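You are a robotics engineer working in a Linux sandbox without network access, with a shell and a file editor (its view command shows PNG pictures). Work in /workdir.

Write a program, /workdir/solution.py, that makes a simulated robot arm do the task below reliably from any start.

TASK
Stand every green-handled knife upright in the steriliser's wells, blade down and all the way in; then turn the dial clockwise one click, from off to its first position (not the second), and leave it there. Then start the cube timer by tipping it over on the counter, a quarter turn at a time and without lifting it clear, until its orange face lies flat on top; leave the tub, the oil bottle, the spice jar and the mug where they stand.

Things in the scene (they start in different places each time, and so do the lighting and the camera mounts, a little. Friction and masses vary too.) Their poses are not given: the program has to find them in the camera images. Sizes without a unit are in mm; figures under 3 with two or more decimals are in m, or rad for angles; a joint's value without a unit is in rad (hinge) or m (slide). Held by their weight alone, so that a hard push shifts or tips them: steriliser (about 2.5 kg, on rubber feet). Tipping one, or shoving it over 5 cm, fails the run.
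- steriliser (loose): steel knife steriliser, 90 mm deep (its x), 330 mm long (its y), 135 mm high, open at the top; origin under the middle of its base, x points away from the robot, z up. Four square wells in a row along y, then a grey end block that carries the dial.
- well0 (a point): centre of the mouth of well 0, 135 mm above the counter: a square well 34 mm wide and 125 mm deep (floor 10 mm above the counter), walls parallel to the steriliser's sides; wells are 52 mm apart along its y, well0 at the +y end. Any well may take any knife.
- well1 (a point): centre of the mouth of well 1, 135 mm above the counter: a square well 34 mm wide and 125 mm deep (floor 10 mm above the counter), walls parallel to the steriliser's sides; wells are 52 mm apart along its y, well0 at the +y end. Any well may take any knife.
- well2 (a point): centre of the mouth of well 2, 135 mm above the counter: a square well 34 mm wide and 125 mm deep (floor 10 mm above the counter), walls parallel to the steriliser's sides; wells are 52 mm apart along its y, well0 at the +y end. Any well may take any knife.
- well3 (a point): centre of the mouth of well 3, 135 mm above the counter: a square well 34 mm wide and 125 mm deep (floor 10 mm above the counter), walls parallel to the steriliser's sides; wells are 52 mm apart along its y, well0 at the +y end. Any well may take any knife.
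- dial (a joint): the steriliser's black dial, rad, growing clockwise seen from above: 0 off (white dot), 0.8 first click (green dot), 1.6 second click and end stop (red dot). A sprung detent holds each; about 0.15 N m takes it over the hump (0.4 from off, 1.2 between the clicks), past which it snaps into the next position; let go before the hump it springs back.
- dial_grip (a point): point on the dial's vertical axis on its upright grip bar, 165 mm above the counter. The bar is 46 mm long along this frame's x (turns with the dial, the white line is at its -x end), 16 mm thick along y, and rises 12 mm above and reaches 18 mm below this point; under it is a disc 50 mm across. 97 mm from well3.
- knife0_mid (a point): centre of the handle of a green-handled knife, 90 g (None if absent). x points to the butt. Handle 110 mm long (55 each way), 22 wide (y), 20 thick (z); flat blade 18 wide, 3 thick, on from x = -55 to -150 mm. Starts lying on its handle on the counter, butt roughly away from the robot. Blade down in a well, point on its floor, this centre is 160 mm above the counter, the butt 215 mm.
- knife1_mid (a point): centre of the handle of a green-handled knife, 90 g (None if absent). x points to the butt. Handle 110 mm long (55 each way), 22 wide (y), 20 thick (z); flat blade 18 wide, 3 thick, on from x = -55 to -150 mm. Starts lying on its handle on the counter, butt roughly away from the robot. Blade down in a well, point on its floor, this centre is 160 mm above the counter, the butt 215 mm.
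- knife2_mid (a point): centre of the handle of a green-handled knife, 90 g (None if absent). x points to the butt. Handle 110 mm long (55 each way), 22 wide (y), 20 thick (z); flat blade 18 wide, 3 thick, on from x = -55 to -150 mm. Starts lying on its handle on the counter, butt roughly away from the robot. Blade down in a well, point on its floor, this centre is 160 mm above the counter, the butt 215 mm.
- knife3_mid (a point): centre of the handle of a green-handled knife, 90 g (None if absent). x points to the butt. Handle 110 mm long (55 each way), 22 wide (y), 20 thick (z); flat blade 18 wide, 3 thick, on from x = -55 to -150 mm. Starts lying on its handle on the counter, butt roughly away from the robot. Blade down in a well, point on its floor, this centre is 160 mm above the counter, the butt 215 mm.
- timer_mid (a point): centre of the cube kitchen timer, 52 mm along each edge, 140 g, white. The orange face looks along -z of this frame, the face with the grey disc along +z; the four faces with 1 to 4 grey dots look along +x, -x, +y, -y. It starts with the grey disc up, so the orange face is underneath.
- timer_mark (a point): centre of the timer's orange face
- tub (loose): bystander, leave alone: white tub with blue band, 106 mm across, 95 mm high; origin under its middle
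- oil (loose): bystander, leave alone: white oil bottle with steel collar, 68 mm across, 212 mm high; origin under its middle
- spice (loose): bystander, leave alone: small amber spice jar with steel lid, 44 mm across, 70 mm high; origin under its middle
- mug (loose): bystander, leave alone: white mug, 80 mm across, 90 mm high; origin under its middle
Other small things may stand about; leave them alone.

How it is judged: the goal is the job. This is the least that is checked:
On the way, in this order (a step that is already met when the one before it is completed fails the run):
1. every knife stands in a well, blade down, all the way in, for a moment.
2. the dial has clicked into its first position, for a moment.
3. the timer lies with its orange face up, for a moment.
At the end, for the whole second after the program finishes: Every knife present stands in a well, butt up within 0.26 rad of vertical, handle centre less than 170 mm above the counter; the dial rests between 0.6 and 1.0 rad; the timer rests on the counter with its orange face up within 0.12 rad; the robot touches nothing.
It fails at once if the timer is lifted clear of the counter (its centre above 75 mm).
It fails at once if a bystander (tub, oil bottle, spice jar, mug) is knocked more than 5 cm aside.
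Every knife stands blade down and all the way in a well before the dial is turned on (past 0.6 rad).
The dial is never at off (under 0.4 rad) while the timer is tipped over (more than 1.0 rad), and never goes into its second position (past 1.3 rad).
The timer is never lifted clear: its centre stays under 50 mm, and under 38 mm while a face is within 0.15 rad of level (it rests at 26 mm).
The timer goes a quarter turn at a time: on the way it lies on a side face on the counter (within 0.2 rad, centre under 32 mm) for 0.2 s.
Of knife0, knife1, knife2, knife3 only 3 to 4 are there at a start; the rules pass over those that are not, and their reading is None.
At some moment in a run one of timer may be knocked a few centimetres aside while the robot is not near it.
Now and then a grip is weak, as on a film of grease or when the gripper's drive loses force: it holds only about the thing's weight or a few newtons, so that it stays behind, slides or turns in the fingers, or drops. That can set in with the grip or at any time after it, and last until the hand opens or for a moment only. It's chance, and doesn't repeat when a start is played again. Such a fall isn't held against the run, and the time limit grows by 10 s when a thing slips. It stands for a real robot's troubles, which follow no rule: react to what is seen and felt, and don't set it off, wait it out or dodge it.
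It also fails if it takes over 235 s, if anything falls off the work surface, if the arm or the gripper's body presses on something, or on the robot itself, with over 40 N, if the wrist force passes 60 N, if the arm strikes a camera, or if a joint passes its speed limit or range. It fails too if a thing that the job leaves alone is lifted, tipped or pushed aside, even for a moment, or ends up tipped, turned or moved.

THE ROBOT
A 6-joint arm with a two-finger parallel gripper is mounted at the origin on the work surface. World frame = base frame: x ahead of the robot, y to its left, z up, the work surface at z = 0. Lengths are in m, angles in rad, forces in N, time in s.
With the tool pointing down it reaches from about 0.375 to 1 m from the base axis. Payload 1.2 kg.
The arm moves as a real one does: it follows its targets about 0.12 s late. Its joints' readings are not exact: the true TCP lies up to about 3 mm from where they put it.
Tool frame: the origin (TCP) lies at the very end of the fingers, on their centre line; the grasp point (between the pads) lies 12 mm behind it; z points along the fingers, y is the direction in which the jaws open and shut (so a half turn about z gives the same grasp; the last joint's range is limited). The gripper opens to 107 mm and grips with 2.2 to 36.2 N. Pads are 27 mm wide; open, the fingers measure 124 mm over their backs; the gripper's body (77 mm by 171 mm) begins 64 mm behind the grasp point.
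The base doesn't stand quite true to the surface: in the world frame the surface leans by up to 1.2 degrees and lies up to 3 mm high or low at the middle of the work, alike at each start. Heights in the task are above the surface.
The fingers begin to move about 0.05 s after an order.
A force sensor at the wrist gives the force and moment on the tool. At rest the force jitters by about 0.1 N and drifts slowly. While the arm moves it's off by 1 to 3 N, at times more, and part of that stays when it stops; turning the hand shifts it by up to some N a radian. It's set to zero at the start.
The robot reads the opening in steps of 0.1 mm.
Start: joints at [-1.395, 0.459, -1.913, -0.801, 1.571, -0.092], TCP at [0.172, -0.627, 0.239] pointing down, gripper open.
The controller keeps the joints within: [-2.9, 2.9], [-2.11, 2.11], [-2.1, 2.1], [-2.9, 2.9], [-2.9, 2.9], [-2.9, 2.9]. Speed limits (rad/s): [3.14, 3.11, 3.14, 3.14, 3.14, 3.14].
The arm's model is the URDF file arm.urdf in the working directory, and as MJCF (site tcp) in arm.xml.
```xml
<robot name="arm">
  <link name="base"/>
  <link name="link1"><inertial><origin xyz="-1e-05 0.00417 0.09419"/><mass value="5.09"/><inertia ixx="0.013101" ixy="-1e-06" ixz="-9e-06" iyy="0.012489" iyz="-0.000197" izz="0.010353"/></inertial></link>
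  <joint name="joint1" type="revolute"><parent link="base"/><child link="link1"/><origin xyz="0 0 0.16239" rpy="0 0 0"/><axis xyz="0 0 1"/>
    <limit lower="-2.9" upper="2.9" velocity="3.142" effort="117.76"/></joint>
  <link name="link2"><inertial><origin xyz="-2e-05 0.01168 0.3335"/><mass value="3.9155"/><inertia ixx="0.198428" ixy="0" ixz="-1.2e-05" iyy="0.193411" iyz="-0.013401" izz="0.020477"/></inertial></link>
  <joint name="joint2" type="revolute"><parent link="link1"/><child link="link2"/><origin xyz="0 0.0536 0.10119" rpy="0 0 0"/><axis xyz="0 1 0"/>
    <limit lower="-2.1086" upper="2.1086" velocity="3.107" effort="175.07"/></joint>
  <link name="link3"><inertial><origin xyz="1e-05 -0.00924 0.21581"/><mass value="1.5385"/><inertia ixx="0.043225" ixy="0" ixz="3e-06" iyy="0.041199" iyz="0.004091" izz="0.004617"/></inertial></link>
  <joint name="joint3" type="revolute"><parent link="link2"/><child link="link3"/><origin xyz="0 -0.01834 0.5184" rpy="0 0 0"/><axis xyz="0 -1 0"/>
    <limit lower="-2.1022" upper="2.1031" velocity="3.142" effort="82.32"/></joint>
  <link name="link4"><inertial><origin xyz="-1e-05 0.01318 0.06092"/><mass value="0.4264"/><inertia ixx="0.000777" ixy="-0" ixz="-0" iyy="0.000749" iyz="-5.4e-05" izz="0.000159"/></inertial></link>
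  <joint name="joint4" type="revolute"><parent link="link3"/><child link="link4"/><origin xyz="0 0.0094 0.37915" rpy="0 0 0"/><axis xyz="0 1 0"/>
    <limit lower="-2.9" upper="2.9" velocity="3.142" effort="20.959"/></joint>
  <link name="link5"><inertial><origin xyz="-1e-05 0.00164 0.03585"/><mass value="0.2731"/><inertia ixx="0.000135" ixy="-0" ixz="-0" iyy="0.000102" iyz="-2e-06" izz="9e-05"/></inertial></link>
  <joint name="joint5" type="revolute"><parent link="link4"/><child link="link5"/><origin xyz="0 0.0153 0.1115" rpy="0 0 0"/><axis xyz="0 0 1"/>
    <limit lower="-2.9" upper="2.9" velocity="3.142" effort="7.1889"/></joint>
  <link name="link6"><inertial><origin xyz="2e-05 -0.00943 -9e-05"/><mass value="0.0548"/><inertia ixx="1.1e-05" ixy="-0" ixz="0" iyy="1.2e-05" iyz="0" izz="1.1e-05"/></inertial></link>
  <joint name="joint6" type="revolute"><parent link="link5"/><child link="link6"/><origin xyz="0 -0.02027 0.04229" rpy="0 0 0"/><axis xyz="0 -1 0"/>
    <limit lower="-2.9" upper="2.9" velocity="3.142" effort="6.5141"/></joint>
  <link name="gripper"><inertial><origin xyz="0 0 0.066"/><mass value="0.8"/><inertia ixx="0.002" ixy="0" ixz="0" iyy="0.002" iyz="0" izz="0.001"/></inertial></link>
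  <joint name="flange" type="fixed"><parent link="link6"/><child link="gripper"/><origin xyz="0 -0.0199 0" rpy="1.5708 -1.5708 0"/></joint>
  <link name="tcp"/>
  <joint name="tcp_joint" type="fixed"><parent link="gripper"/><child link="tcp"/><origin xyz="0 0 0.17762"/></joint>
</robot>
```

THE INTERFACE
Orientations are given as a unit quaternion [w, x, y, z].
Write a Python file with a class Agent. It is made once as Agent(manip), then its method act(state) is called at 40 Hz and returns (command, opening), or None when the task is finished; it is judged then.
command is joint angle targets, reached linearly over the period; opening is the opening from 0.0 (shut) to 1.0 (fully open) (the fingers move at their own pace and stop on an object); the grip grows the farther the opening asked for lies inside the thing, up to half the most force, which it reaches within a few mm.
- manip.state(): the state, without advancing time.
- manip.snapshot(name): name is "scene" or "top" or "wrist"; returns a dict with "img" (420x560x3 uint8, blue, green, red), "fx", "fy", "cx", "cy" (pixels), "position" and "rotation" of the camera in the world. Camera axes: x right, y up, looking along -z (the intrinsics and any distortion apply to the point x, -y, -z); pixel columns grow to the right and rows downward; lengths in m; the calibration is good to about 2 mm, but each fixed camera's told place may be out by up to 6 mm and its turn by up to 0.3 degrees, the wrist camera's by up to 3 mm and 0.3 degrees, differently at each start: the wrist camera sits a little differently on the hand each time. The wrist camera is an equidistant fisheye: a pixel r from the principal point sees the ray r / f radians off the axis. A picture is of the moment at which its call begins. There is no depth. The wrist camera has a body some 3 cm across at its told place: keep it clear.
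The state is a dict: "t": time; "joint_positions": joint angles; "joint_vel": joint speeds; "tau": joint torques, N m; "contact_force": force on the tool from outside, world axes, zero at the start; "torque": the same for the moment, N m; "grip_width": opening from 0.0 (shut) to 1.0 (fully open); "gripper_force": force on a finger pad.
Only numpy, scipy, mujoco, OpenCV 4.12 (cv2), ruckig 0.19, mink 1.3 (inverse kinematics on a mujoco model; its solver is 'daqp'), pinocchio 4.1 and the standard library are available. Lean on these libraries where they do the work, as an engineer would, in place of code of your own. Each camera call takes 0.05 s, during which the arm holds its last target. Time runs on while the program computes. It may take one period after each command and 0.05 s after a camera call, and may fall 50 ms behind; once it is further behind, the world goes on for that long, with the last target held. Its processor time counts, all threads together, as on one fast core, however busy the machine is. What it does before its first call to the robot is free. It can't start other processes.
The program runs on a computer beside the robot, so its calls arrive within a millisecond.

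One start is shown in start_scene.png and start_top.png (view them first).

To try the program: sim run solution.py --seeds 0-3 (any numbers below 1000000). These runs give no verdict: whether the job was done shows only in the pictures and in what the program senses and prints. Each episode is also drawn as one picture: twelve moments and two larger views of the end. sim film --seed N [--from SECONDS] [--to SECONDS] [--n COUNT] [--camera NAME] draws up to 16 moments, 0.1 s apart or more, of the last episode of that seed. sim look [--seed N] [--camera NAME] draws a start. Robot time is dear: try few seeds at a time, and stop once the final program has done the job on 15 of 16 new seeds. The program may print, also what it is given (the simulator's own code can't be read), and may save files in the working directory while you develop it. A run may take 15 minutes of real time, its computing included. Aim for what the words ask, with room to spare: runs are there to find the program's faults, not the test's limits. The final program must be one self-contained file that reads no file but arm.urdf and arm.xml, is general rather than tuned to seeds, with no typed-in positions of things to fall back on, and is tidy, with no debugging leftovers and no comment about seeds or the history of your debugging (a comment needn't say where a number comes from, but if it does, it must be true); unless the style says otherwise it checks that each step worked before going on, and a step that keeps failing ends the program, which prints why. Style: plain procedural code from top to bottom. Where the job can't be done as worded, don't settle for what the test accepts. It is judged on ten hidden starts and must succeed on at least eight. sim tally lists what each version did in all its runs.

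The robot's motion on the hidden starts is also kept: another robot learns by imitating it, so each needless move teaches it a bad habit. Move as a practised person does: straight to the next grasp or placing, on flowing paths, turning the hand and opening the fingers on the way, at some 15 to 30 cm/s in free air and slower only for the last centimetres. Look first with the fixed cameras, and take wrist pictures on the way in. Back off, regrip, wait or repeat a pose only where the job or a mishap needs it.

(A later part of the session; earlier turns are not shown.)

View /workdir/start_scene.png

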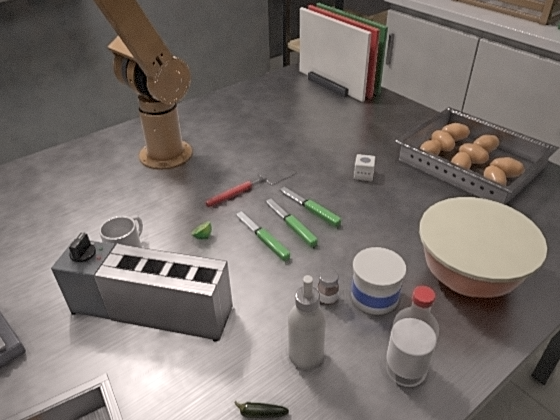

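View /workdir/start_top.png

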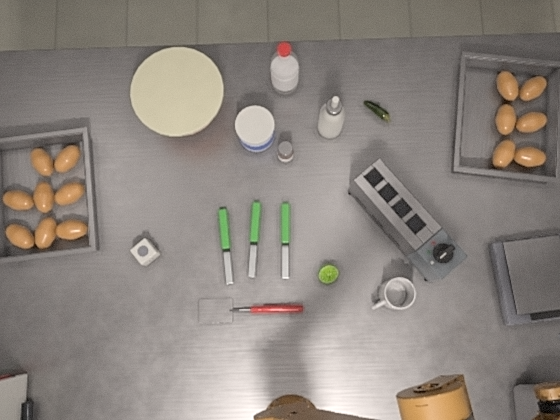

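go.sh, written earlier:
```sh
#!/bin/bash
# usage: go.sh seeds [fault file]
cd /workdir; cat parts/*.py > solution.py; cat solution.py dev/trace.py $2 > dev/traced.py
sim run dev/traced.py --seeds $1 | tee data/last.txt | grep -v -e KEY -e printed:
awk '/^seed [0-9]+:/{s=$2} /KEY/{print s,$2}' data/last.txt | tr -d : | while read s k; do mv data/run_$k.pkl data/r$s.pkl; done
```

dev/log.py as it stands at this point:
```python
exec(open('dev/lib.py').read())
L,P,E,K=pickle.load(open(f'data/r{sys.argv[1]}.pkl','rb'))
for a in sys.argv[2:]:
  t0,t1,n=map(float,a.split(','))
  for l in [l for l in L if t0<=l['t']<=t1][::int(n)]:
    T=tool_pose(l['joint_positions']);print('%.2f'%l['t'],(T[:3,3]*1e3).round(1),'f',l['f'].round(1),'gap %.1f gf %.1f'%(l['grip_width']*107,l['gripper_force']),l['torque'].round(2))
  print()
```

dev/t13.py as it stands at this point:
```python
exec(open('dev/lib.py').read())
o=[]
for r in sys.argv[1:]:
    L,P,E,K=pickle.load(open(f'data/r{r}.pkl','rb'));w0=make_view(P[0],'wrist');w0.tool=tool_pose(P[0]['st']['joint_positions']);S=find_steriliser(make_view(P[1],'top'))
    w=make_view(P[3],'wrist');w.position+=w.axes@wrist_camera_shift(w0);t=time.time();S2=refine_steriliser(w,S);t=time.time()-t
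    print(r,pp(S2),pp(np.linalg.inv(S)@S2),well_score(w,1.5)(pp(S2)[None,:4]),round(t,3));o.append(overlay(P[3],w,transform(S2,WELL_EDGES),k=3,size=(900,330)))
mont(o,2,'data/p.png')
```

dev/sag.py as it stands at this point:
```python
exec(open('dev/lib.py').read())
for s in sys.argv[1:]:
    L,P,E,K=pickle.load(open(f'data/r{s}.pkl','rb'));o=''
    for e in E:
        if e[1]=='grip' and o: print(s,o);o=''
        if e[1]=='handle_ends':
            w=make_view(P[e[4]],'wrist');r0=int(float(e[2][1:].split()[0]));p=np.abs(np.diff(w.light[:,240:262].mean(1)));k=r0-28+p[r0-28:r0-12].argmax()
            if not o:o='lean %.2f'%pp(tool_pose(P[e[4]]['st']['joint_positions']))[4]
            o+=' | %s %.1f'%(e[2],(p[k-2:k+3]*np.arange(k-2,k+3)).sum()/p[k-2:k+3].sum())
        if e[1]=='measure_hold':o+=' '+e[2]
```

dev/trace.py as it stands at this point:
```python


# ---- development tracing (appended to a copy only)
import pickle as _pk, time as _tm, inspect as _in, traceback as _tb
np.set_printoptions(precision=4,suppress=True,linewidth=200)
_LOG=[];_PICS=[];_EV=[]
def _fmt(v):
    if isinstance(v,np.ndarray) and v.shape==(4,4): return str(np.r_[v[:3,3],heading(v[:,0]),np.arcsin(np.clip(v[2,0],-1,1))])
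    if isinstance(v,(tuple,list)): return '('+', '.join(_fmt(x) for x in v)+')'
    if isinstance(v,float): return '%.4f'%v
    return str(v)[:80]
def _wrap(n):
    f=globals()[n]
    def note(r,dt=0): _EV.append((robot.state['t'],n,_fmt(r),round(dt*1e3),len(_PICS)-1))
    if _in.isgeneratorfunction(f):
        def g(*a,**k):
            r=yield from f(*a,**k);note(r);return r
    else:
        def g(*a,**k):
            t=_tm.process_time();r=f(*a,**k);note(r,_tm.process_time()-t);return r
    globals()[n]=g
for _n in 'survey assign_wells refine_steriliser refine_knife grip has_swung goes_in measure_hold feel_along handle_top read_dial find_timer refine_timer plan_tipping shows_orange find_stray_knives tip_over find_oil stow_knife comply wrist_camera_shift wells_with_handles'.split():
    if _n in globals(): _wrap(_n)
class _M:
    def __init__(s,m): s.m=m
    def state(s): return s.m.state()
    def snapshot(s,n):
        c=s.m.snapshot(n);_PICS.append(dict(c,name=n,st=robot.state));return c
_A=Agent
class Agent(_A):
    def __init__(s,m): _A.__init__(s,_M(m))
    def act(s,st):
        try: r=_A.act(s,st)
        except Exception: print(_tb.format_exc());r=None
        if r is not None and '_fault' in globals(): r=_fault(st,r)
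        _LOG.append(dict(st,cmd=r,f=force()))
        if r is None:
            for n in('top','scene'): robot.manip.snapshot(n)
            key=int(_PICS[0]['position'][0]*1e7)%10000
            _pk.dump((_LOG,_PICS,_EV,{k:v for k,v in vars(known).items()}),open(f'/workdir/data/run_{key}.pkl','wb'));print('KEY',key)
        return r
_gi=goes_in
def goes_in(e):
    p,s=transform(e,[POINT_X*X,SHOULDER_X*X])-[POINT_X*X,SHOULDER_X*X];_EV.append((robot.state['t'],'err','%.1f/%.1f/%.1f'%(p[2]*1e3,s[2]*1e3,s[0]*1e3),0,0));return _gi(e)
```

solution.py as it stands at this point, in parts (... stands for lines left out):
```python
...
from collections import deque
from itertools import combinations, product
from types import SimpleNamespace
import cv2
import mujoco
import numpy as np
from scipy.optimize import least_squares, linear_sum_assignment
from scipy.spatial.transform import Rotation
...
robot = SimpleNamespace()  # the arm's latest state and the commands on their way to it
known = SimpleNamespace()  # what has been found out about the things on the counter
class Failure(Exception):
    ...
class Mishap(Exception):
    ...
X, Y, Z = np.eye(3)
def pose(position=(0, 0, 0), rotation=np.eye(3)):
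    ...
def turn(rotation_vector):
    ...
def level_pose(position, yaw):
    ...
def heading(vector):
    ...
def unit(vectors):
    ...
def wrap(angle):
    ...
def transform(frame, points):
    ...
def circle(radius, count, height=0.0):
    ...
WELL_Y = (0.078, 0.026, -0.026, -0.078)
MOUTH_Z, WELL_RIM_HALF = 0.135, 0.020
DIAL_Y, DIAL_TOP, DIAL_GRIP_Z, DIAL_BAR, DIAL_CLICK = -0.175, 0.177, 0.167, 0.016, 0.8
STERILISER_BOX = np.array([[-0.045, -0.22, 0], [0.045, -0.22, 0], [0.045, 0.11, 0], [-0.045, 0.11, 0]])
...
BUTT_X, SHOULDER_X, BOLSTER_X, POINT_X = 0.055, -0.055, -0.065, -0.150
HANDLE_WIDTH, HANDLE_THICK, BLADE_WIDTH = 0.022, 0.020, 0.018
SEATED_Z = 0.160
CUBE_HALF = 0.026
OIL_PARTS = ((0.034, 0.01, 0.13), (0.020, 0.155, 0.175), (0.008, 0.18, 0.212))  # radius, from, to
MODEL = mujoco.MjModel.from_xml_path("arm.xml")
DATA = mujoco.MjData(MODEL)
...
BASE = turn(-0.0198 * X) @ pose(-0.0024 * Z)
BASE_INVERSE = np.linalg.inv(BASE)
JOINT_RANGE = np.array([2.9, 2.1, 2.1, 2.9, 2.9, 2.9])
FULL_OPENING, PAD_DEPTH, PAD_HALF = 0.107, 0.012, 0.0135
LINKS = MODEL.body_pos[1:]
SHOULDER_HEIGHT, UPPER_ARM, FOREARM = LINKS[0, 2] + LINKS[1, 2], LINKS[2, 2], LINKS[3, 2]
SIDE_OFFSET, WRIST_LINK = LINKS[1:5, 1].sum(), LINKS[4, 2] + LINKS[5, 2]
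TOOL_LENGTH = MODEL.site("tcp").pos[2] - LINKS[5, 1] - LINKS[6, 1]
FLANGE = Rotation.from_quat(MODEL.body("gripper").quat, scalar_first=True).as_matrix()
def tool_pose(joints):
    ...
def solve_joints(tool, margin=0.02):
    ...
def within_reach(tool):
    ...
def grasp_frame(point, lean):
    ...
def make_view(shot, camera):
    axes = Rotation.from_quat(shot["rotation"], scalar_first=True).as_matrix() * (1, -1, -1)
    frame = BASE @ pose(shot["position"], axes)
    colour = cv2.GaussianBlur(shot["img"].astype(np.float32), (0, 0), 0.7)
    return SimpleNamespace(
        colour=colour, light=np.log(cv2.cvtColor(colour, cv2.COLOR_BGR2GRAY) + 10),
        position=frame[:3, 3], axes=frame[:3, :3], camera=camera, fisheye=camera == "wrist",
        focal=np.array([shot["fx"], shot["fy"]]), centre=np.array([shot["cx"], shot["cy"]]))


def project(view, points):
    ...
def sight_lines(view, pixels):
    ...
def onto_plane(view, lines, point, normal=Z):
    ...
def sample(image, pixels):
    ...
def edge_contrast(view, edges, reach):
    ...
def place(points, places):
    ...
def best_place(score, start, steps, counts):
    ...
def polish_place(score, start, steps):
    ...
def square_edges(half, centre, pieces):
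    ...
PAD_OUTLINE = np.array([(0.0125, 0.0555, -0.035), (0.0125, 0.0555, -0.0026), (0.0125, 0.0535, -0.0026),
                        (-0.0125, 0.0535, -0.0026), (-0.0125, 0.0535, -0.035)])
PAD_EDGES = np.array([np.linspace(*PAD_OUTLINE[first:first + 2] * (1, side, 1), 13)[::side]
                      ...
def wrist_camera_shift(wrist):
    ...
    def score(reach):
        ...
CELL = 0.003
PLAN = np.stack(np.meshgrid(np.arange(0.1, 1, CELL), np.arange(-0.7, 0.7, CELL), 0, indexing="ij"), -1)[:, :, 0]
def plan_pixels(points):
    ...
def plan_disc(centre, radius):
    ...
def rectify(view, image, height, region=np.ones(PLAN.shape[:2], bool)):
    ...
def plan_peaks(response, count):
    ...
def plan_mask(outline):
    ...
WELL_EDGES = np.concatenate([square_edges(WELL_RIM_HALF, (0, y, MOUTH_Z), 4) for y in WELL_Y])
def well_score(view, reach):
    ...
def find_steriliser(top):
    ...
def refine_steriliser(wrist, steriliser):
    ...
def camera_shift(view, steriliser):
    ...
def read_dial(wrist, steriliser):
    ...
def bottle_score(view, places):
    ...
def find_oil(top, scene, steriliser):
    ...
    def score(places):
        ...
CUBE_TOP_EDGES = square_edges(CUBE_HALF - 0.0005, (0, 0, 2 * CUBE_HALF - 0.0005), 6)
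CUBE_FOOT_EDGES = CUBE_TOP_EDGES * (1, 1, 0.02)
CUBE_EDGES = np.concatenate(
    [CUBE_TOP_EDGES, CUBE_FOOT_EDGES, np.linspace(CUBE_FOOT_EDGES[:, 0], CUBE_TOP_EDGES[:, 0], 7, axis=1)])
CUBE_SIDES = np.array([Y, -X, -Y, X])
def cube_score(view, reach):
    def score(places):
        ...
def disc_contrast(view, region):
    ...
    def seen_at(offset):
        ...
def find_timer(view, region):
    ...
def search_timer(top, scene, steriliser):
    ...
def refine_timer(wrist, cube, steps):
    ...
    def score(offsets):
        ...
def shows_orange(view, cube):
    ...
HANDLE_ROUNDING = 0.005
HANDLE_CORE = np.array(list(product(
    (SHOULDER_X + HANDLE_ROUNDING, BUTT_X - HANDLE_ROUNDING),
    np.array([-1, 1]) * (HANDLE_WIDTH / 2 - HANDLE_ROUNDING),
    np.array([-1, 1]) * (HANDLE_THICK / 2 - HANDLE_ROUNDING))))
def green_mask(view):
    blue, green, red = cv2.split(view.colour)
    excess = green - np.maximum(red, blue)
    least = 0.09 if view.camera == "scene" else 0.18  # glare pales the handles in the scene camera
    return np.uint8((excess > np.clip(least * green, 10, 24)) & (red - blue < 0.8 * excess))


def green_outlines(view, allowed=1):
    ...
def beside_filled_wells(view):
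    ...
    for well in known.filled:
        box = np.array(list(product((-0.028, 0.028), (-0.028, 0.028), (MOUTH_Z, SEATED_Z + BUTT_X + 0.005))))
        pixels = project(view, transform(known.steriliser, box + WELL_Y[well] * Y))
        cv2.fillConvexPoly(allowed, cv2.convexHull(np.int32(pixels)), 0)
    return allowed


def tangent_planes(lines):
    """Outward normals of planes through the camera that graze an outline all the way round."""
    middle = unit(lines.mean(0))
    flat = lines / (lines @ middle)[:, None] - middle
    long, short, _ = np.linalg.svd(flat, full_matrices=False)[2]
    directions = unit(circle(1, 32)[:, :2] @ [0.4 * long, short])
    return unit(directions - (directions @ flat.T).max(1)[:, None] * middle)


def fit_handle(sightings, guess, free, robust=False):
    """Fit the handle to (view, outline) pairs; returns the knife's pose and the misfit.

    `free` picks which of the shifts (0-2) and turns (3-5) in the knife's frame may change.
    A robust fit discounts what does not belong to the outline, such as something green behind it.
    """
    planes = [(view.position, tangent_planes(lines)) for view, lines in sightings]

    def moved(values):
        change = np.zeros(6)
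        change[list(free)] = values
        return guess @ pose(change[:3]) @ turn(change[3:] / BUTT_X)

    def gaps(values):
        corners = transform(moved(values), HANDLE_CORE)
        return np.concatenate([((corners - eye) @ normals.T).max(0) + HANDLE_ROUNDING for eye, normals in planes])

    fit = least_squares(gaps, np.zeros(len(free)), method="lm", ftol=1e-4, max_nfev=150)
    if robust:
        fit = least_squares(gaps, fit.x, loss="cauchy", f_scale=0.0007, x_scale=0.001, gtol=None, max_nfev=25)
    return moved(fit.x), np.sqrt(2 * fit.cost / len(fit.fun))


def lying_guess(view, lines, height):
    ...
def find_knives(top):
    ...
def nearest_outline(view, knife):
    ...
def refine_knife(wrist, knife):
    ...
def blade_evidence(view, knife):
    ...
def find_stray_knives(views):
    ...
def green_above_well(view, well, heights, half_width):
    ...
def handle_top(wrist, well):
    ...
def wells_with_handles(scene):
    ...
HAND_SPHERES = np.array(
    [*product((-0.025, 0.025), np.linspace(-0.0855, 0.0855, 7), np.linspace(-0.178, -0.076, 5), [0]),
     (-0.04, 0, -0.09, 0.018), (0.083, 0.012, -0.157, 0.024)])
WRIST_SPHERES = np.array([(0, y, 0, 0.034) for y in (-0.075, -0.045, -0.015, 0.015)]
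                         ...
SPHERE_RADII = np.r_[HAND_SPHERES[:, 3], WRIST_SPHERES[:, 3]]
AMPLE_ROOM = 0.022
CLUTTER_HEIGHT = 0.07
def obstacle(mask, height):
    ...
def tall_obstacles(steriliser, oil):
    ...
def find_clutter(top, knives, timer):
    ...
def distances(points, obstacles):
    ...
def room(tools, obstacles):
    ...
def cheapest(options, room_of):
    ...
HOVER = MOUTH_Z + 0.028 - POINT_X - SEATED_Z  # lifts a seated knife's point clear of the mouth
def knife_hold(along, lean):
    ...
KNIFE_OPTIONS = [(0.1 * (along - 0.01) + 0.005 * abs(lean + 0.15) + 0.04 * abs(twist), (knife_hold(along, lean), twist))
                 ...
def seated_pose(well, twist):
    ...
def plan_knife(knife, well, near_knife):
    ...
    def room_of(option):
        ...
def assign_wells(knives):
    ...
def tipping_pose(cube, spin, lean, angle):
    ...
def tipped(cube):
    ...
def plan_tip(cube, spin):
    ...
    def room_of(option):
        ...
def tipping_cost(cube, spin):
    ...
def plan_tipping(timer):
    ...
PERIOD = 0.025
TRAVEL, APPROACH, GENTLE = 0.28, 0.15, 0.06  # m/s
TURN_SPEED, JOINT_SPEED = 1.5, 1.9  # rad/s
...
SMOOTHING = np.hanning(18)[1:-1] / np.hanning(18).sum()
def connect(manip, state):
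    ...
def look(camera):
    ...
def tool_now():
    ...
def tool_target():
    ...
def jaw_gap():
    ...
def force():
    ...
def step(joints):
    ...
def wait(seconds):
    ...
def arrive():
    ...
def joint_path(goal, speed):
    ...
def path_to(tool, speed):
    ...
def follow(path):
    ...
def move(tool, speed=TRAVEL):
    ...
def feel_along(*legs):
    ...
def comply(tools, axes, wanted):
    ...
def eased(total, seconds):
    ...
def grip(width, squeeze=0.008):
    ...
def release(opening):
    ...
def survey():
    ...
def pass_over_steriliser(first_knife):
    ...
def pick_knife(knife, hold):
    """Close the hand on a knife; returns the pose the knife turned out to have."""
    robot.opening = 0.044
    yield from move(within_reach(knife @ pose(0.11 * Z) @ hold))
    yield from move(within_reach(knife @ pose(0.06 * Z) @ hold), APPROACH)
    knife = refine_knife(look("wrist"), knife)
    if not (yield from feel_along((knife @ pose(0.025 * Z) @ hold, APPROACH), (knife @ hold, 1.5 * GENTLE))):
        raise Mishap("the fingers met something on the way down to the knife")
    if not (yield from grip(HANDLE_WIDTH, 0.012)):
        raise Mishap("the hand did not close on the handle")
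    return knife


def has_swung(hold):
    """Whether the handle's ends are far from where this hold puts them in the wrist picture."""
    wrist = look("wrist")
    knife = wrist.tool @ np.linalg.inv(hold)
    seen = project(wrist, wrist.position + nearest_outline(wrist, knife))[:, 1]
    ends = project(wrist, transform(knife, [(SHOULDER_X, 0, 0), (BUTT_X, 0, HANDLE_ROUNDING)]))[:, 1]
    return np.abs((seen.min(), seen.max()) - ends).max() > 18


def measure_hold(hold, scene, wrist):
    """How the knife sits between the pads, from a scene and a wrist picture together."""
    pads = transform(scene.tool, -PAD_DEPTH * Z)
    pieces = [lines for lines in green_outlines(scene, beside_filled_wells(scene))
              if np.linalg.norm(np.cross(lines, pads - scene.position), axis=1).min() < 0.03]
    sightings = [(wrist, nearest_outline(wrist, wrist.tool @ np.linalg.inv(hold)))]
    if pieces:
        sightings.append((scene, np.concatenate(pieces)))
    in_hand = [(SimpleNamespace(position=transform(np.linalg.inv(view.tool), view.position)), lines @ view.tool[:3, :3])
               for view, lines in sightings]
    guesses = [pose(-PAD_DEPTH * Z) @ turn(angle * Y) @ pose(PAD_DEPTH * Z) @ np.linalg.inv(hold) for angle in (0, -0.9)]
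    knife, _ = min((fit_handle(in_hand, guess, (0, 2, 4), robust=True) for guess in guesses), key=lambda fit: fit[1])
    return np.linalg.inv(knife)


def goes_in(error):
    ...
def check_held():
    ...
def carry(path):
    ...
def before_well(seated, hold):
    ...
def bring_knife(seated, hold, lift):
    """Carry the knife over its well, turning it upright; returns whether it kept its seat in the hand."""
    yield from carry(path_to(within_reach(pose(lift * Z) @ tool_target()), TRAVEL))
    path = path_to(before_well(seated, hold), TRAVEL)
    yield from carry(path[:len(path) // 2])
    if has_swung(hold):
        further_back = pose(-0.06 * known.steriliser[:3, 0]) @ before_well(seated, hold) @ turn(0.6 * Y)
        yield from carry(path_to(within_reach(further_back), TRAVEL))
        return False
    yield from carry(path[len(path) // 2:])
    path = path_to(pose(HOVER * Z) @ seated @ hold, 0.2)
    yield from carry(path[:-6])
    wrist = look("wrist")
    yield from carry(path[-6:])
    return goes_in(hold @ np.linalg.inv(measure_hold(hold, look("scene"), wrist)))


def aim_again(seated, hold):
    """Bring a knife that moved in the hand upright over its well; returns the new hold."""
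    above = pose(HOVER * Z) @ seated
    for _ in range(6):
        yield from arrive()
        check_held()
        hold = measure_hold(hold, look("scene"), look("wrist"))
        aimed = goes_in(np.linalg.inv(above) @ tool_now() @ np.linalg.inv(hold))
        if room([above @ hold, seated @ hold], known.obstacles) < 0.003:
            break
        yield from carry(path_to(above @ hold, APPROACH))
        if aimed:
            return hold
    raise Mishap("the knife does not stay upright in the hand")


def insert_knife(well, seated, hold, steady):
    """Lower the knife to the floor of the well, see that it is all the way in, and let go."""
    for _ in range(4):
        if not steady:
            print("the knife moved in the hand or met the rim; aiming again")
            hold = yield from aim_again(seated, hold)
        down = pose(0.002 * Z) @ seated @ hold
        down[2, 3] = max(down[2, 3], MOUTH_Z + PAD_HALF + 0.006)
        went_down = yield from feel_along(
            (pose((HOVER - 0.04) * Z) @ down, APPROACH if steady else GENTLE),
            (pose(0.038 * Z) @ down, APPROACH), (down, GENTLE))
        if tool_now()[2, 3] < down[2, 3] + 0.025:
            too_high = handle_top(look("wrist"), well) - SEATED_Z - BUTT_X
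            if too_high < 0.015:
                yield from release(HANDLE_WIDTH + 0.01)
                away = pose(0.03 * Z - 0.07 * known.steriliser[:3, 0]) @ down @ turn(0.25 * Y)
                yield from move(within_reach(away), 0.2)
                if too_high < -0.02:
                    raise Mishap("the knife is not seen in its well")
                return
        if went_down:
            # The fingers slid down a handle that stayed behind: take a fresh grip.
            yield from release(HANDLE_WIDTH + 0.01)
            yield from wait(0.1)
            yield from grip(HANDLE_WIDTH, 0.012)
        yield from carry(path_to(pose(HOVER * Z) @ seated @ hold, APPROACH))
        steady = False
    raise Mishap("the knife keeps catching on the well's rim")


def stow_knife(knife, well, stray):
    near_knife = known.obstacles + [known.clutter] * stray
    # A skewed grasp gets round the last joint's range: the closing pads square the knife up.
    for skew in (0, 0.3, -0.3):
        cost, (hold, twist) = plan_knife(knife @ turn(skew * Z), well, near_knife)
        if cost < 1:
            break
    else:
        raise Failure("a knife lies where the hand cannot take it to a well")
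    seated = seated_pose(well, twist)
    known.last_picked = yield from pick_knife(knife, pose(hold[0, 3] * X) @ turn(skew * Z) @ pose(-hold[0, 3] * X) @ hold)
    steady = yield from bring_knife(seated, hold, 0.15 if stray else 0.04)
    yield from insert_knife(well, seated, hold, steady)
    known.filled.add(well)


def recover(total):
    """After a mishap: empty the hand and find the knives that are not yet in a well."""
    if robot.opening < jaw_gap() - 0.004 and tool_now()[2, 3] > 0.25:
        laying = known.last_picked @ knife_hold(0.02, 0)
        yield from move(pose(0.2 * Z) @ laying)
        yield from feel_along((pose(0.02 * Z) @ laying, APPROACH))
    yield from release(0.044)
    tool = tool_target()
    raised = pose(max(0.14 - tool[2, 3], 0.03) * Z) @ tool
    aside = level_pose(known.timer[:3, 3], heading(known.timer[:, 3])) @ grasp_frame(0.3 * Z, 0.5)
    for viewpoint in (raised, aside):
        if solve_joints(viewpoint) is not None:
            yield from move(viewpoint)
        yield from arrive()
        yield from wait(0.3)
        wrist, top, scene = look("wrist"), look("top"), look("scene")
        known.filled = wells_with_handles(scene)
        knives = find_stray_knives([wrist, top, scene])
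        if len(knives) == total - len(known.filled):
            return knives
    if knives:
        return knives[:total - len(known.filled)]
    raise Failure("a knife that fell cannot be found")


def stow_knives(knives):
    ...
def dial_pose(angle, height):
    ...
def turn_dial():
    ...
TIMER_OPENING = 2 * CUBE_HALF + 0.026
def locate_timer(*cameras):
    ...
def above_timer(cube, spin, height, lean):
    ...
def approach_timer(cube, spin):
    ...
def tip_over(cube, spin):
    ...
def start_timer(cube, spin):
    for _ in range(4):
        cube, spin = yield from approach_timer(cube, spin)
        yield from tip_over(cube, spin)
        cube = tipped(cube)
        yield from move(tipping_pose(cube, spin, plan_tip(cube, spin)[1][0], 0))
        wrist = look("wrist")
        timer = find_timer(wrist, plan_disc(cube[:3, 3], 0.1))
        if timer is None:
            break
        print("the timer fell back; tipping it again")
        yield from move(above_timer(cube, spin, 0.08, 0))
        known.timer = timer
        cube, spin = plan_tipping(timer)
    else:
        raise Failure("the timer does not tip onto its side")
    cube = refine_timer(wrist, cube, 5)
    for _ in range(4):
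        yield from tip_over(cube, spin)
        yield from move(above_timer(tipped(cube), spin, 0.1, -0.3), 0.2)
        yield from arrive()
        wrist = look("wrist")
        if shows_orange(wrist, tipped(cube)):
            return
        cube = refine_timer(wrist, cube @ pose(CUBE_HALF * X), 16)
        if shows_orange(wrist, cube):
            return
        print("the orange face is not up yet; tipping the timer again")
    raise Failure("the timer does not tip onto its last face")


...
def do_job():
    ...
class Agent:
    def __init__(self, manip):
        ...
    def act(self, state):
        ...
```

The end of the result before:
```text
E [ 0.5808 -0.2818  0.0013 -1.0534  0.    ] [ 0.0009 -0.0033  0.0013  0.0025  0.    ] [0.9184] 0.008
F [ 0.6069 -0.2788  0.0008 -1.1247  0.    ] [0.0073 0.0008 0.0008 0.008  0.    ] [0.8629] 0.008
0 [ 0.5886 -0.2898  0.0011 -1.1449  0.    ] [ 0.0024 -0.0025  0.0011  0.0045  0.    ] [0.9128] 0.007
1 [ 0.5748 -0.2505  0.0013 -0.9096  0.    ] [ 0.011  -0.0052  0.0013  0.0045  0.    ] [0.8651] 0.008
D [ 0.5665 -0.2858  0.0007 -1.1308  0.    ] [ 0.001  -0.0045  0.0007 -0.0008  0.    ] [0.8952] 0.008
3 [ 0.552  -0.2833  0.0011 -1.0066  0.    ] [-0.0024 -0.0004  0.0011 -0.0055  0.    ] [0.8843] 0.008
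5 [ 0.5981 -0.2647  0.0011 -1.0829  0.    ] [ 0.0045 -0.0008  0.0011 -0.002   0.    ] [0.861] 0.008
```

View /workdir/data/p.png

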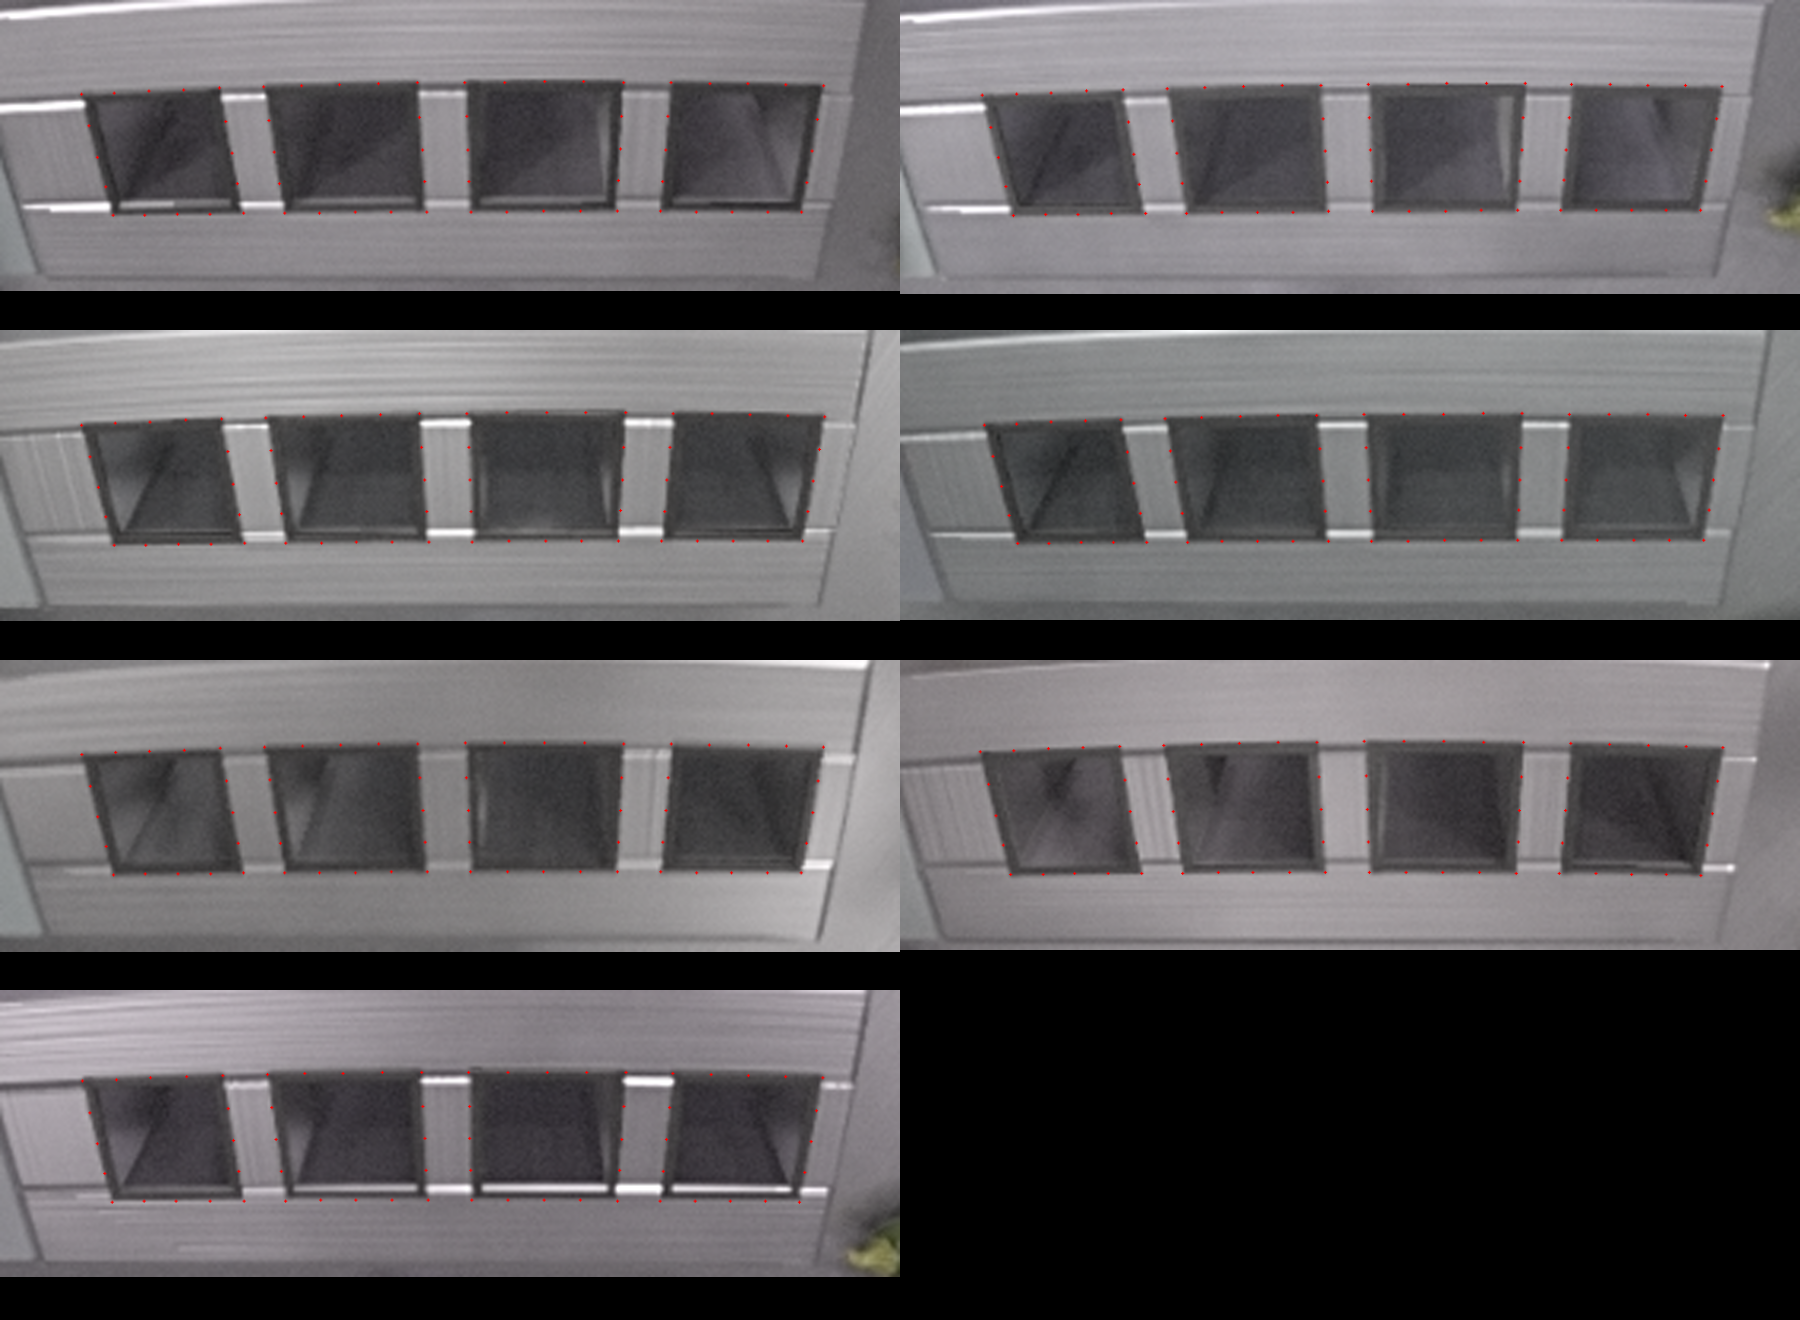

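```bash
cd /workdir; cat > dev/t14.py <<'E'
exec(open('dev/lib.py').read())
o=[]
for r in 'EF':
    L,P,E,K=pickle.load(open(f'data/r{r}.pkl','rb'));it=iter(P);cur=[0]
    class M:
        def state(s):return P[cur[0]]['st']
        def snapshot(s,n):cur[0]+=1;assert P[cur[0]-1]['name']==n;return P[cur[0]-1]
    connect(M(),P[0]['st']);ks=survey();S=refine_steriliser(look('wrist'),known.steriliser);known.camera_shifts['scene']+=(S-known.steriliser)[:3,3];known.steriliser=S
    k,w=assign_wells(ks)[0];h=plan_knife(k,w,known.obstacles)[1][0];print(w,pp(h));cur[0]=6
    for order in(('wrist','scene'),('scene','wrist'),('scene','wrist')):
        V={n:(P[cur[0]],look(n)) for n in order};sc=V['scene'][1];m=measure_hold(h,sc,V['wrist'][1]);print(pp(m))
        B=boxpts(-.055,.055,.011,.01);kn=sc.tool@np.linalg.inv(h)
        o+=[overlay(*V['scene'],sc.position+nearest_outline(sc,kn),m=12,k=5,size=(300,440)),overlay(*V['scene'],transform(kn,B),m=12,k=5,size=(300,440))]
mont(o,6,'data/p.png')
E
python dev/t14.py
```

View /workdir/data/p.png

```text
0 [ 0.0082  0.     -0.005   3.1416  0.15  ]
[ 0.0083  0.     -0.0069  3.1416  0.0489]
[ 0.0085  0.     -0.0072  3.1416  0.0563]
[ 0.0086  0.     -0.007   3.1416  0.056 ]
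0 [ 0.0219  0.     -0.0069  3.1416  0.01  ]
[ 0.0105  0.     -0.0083  3.1416 -0.0425]
[ 0.0105  0.     -0.0075  3.1416 -0.0317]
[ 0.0105  0.     -0.0079  3.1416 -0.0419]
```

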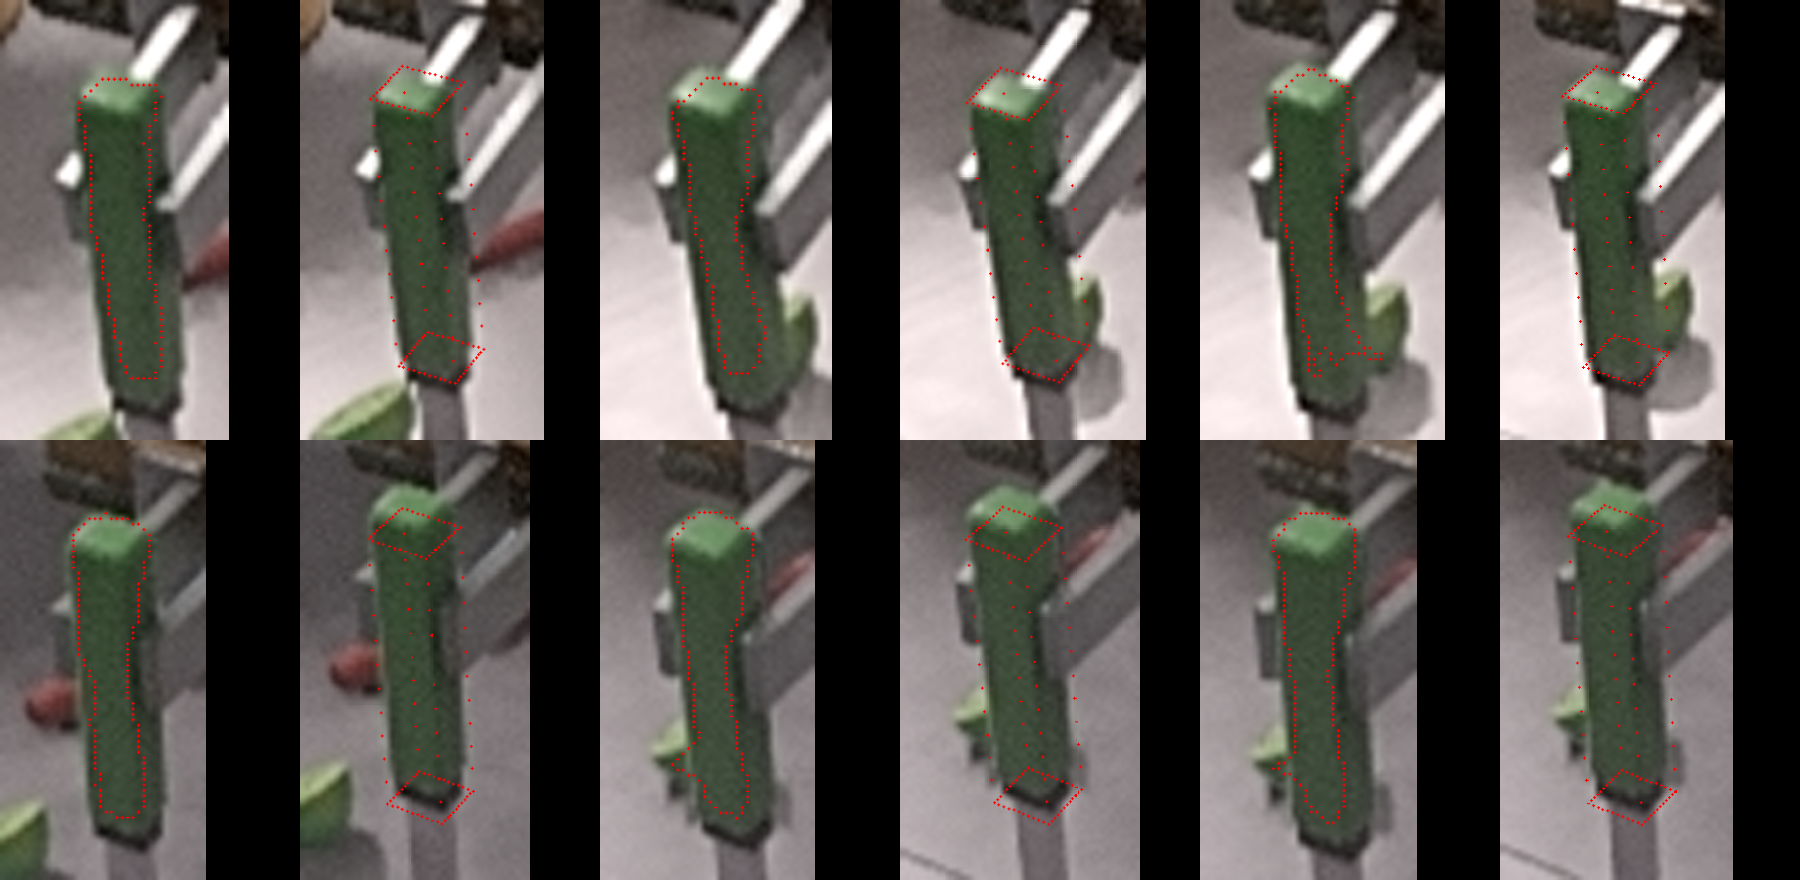

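```bash
cd /workdir; python - <<'E'
exec(open('dev/ed.py').read())
sub('b','''(0, 0), 0.7)
''','''(0, 0), 0.7)
    some = colour[::10, ::10].reshape(-1, 3) + 1
    tints = some / some[:, 1:2]
    greys = tints[np.abs(tints - 1).max(1) < 0.25]
    colour = cv2.transform(colour, np.diag(1 / np.median(greys, axis=0)))  # white balance on the steel
''')
sub('b','np.clip(least * green, 10, 24)','np.clip(least * green, 9, 24)')
sub('b','''def tangent_planes(lines):
    """Outward normals of planes through the camera that graze an outline all the way round."""''','''def tangent_planes(lines, sides_only):
    """Outward normals of planes through the camera that graze an outline, all round or on its long sides."""''')
sub('b','''    return unit(directions -''','''    if sides_only:
        directions = directions[np.abs(directions @ long) < 0.2]
    return unit(directions -''')
sub('b','robust=False','held=False');sub('b','if robust:','if held:');sub('e','robust=True','held=True')
sub('b','''    A robust fit discounts what does not belong to the outline, such as something green behind it.
''','''    The scene camera sees a held handle dark, partly hidden and maybe before something green,
    so then only its sides count, and outliers are discounted.
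''')
sub('b','tangent_planes(lines))','tangent_planes(lines, held and not view.fisheye))')
sub('e','''    in_hand = [(SimpleNamespace(position=transform(np.linalg.inv(view.tool), view.position)), lines @ view.tool[:3, :3])
               for view, lines in sightings]''','''    in_hand = [(SimpleNamespace(position=transform(np.linalg.inv(view.tool), view.position), fisheye=view.fisheye),
                lines @ view.tool[:3, :3]) for view, lines in sightings]''')
span('e','def has_swung','def measure_hold','''def handle_ends(wrist, hold):
    """The rows of the wrist picture at which the held handle begins and ends."""
    rows = project(wrist, wrist.position + nearest_outline(wrist, wrist.tool @ np.linalg.inv(hold)))[:, 1]
    return np.array([rows.min(), rows.max()])


''')
span('e','''    yield from carry(path_to(within_reach(pose(lift''','def aim_again','''    at_grasp = handle_ends(look("wrist"), hold)
    yield from carry(path_to(within_reach(pose(lift * Z) @ tool_target()), TRAVEL))
    path = path_to(before_well(seated, hold), TRAVEL)
    yield from carry(path[:len(path) // 2])
    if np.abs(handle_ends(look("wrist"), hold) - at_grasp).max() > 18:
        # A blade that has swung round would lead the way into the steriliser: stop further back.
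        further_back = pose(-0.06 * known.steriliser[:3, 0]) @ before_well(seated, hold) @ turn(0.6 * Y)
        yield from carry(path_to(within_reach(further_back), TRAVEL))
        return False
    yield from carry(path[len(path) // 2:])
    yield from carry(path_to(pose(HOVER * Z) @ seated @ hold, 0.2))
    wrist = look("wrist")
    if np.abs(handle_ends(wrist, hold) - at_grasp).max() < 1.5:
        return True
    return goes_in(hold @ np.linalg.inv(measure_hold(hold, look("scene"), wrist)))


''')
sub('e','''    for _ in range(4):
        if not steady:
            print("the knife moved in the hand or met the rim; aiming again")
            hold = yield from aim_again(seated, hold)
''','''    for sway in (0, 0, 0.06, -0.06):  # later tries feel for the mouth on either side of the aim
        if not steady:
            print("the knife moved in the hand or met the rim; aiming again")
            hold = turn(sway * Y) @ (yield from aim_again(seated @ turn(sway * Y), hold))
''')
sub('e','''    """Close the hand on a knife; returns the pose the knife turned out to have."""''','''    """Come down on a knife, correcting by a wrist picture on the way, and close the hand on it."""''')
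sub('e','''on the handle")
    return knife
''','''on the handle")
    known.last_pick = knife @ hold
''')
sub('e','known.last_picked = yield from pick_knife','yield from pick_knife')
sub('e','''        laying = known.last_picked @ knife_hold(0.02, 0)
        yield from move(pose(0.2 * Z) @ laying)
        yield from feel_along((pose(0.02 * Z) @ laying, APPROACH))''','''        yield from move(within_reach(pose(0.2 * Z) @ known.last_pick))
        yield from feel_along((pose(0.004 * Z) @ known.last_pick, 0.1))''')
t=open('dev/trace.py').read()
t=t.replace('has_swung','handle_ends').replace("_pk.dump((_LOG,_PICS,","_pk.dump((_LOG,_PICS[:80],").replace("        if r is None:\n","        if st['t']>110: r=None;print('dev cut')\n        if r is None:\n")
open('dev/trace.py','w').write(t)
E
sed -i 's#/KEY/#/^ *KEY/#' dev/go.sh
cat > dev/t15.py <<'E'
exec(open('dev/lib.py').read())
for r in sys.argv[1:]:
    L,P,E,K=pickle.load(open(f'data/r{r}.pkl','rb'));vars(known).update(K);known.filled=set()
    for e in E:
        if e[1]=='measure_hold':
            V={}
            for c in P[e[4]-1:e[4]+1]:
                robot.manip=SimpleNamespace(state=lambda:c['st'],snapshot=lambda n:c);V[c['name']]=look(c['name'])
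            print(r,e[2],pp(measure_hold(knife_hold(.01,-.15),V['scene'],V['wrist'])))
E
python dev/t14.py; python dev/t15.py 1 3 5 C
```

```text
0 [ 0.0082  0.     -0.005   3.1416  0.15  ]
[ 0.0079  0.     -0.005   3.1416  0.1255]
[ 0.0079  0.     -0.0055  3.1416  0.0888]
[ 0.0084  0.     -0.0065  3.1416  0.1032]
0 [ 0.0219  0.     -0.0069  3.1416  0.01  ]
[ 0.0102  0.     -0.0072  3.1416  0.0028]
[ 0.0097  0.     -0.0026  3.1416  0.1278]
[ 0.0092  0.     -0.0029  3.1416  0.102 ]
1 [ 0.0092  0.     -0.0049  3.1416  0.0638] [ 0.0092  0.     -0.0051  3.1416  0.0762]
1 [ 0.0081  0.     -0.0039  3.1416  0.1432] [ 0.0082  0.     -0.0035  3.1416  0.1775]
1 [ 0.0074  0.     -0.0034  3.1416  0.2169] [ 0.0074  0.     -0.0027  3.1416  0.248 ]
3 [ 0.0082  0.     -0.0048  3.1416  0.1554] [ 0.008   0.     -0.0039  3.1416  0.1853]
3 [ 0.0084  0.     -0.005   3.1416  0.1562] [ 0.0081  0.     -0.0045  3.1416  0.1913]
3 [ 0.0065  0.     -0.0026  3.1416  0.2303] [ 0.0069  0.     -0.003   3.1416  0.2667]
5 [ 0.0075  0.     -0.004   3.1416  0.1239] [ 0.0076  0.     -0.0025  3.1416  0.1968]
5 [ 0.0075  0.     -0.0036  3.1416  0.1324] [ 0.0077  0.     -0.0032  3.1416  0.1738]
5 [ 0.0078  0.     -0.0036  3.1416  0.1352] [ 0.0079  0.     -0.0031  3.1416  0.181 ]
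C [ 0.0168 -0.     -0.0015  3.1416  0.1835] [ 0.0167  0.     -0.0008  3.1416  0.2044]
C [ 0.0168  0.     -0.0015 -3.1416  0.1857] [ 0.0168  0.     -0.0014  3.1416  0.2091]
C [ 0.0172  0.      0.     -3.1416  0.2553] [ 0.0171  0.     -0.0001  3.1416  0.2767]
C [ 0.017   0.      0.0001 -3.1416  0.255 ] [0.0169 0.     0.     3.1416 0.2699]
```

```bash
cd /workdir; cat > dev/t16.py <<'E'
exec(open('dev/lib.py').read())
cases=[]
def lk(c): robot.manip=SimpleNamespace(state=lambda:c['st'],snapshot=lambda n:c);return look(c['name'])
for r,tr in(('E',.15),('F',.01)):
    L,P,E,K=pickle.load(open(f'data/r{r}.pkl','rb'));cur=[0]
    class M:
        def state(s):return P[cur[0]]['st']
        def snapshot(s,n):cur[0]+=1;return P[cur[0]-1]
    connect(M(),P[0]['st']);survey();S=refine_steriliser(look('wrist'),known.steriliser);known.camera_shifts['scene']+=(S-known.steriliser)[:3,3]
    for a,b in((7,6),(8,9),(10,11)):cases.append((r,tr,lk(P[a]),lk(P[b])))
for r,trs in(('1',[.08,.15,.22]),('3',[.15,.15,.22]),('5',[.15]*3)):
    L,P,E,K=pickle.load(open(f'data/r{r}.pkl','rb'));vars(known).update(K)
    for e,tr in zip([e for e in E if e[1]=='measure_hold'],trs):cases.append((r,tr,lk(P[e[4]]),lk(P[e[4]-1])))
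pickle.dump(cases,open('data/cases.pkl','wb'))
E
python dev/t16.py; cat > dev/t17.py <<'E'
exec(open('dev/lib.py').read())
cases=pickle.load(open('data/cases.pkl','rb'));known.filled=set()
for sides,off,ww in product((0,1),(0,1),(1,.5)):
    def fit_handle(sightings,guess,free,held):
        planes=[(v,tangent_planes(l,sides and not v.fisheye)) for v,l in sightings]
        def moved(values):
            change=np.zeros(6);change[list(free)]=values[:3];return guess@pose(change[:3])@turn(change[3:]/BUTT_X)
        def gaps(values):
            c=transform(moved(values),HANDLE_CORE)
            return np.concatenate([(((c-v.position)@n.T).max(0)+HANDLE_ROUNDING+(0 if v.fisheye else off*values[3]))*(ww if v.fisheye else 1) for v,n in planes]+[values[3:]*.01])
        f=least_squares(gaps,np.zeros(4),method='lm');f=least_squares(gaps,f.x,loss='cauchy',f_scale=.0007,x_scale=.001,gtol=None,max_nfev=25)
        return moved(f.x),f.cost
    print(sides,off,ww,np.array([pp(measure_hold(knife_hold(.01,-tr),s,w))[4]-tr for r,tr,s,w in cases]).round(3))
E
python dev/t17.py
```

```text
0 0 1 [-0.043 -0.059 -0.052 -0.002  0.072  0.079 -0.008 -0.03   0.001  0.046  0.047  0.037  0.013  0.018  0.029]
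0 0 0.5 [-0.042 -0.061 -0.057 -0.004  0.071  0.078 -0.029 -0.033 -0.041  0.049  0.048  0.036  0.014  0.018  0.029]
0 1 1 [-0.063 -0.075 -0.087 -0.023  0.087  0.036  0.009  0.055  0.018  0.013  0.01   0.002  0.003  0.034  0.039]
0 1 0.5 [-0.059 -0.077 -0.093 -0.019  0.087  0.082 -0.001  0.055  0.015  0.012  0.029 -0.001  0.004  0.036  0.039]
1 0 1 [-0.024 -0.061 -0.047 -0.007  0.118  0.092 -0.004  0.028  0.028  0.035  0.041  0.047  0.047  0.024  0.031]
1 0 0.5 [-0.027 -0.064 -0.054 -0.011  0.123  0.093 -0.009  0.021  0.008  0.036  0.052  0.049  0.048  0.023  0.031]
1 1 1 [-0.024 -0.073 -0.087 -0.021  0.101  0.089  0.058  0.052  0.036  0.065  0.01   0.014  0.046  0.037  0.032]
1 1 0.5 [-0.043 -0.076 -0.091 -0.018  0.102  0.088  0.053  0.049  0.018  0.066  0.009  0.005  0.047  0.037  0.033]
```

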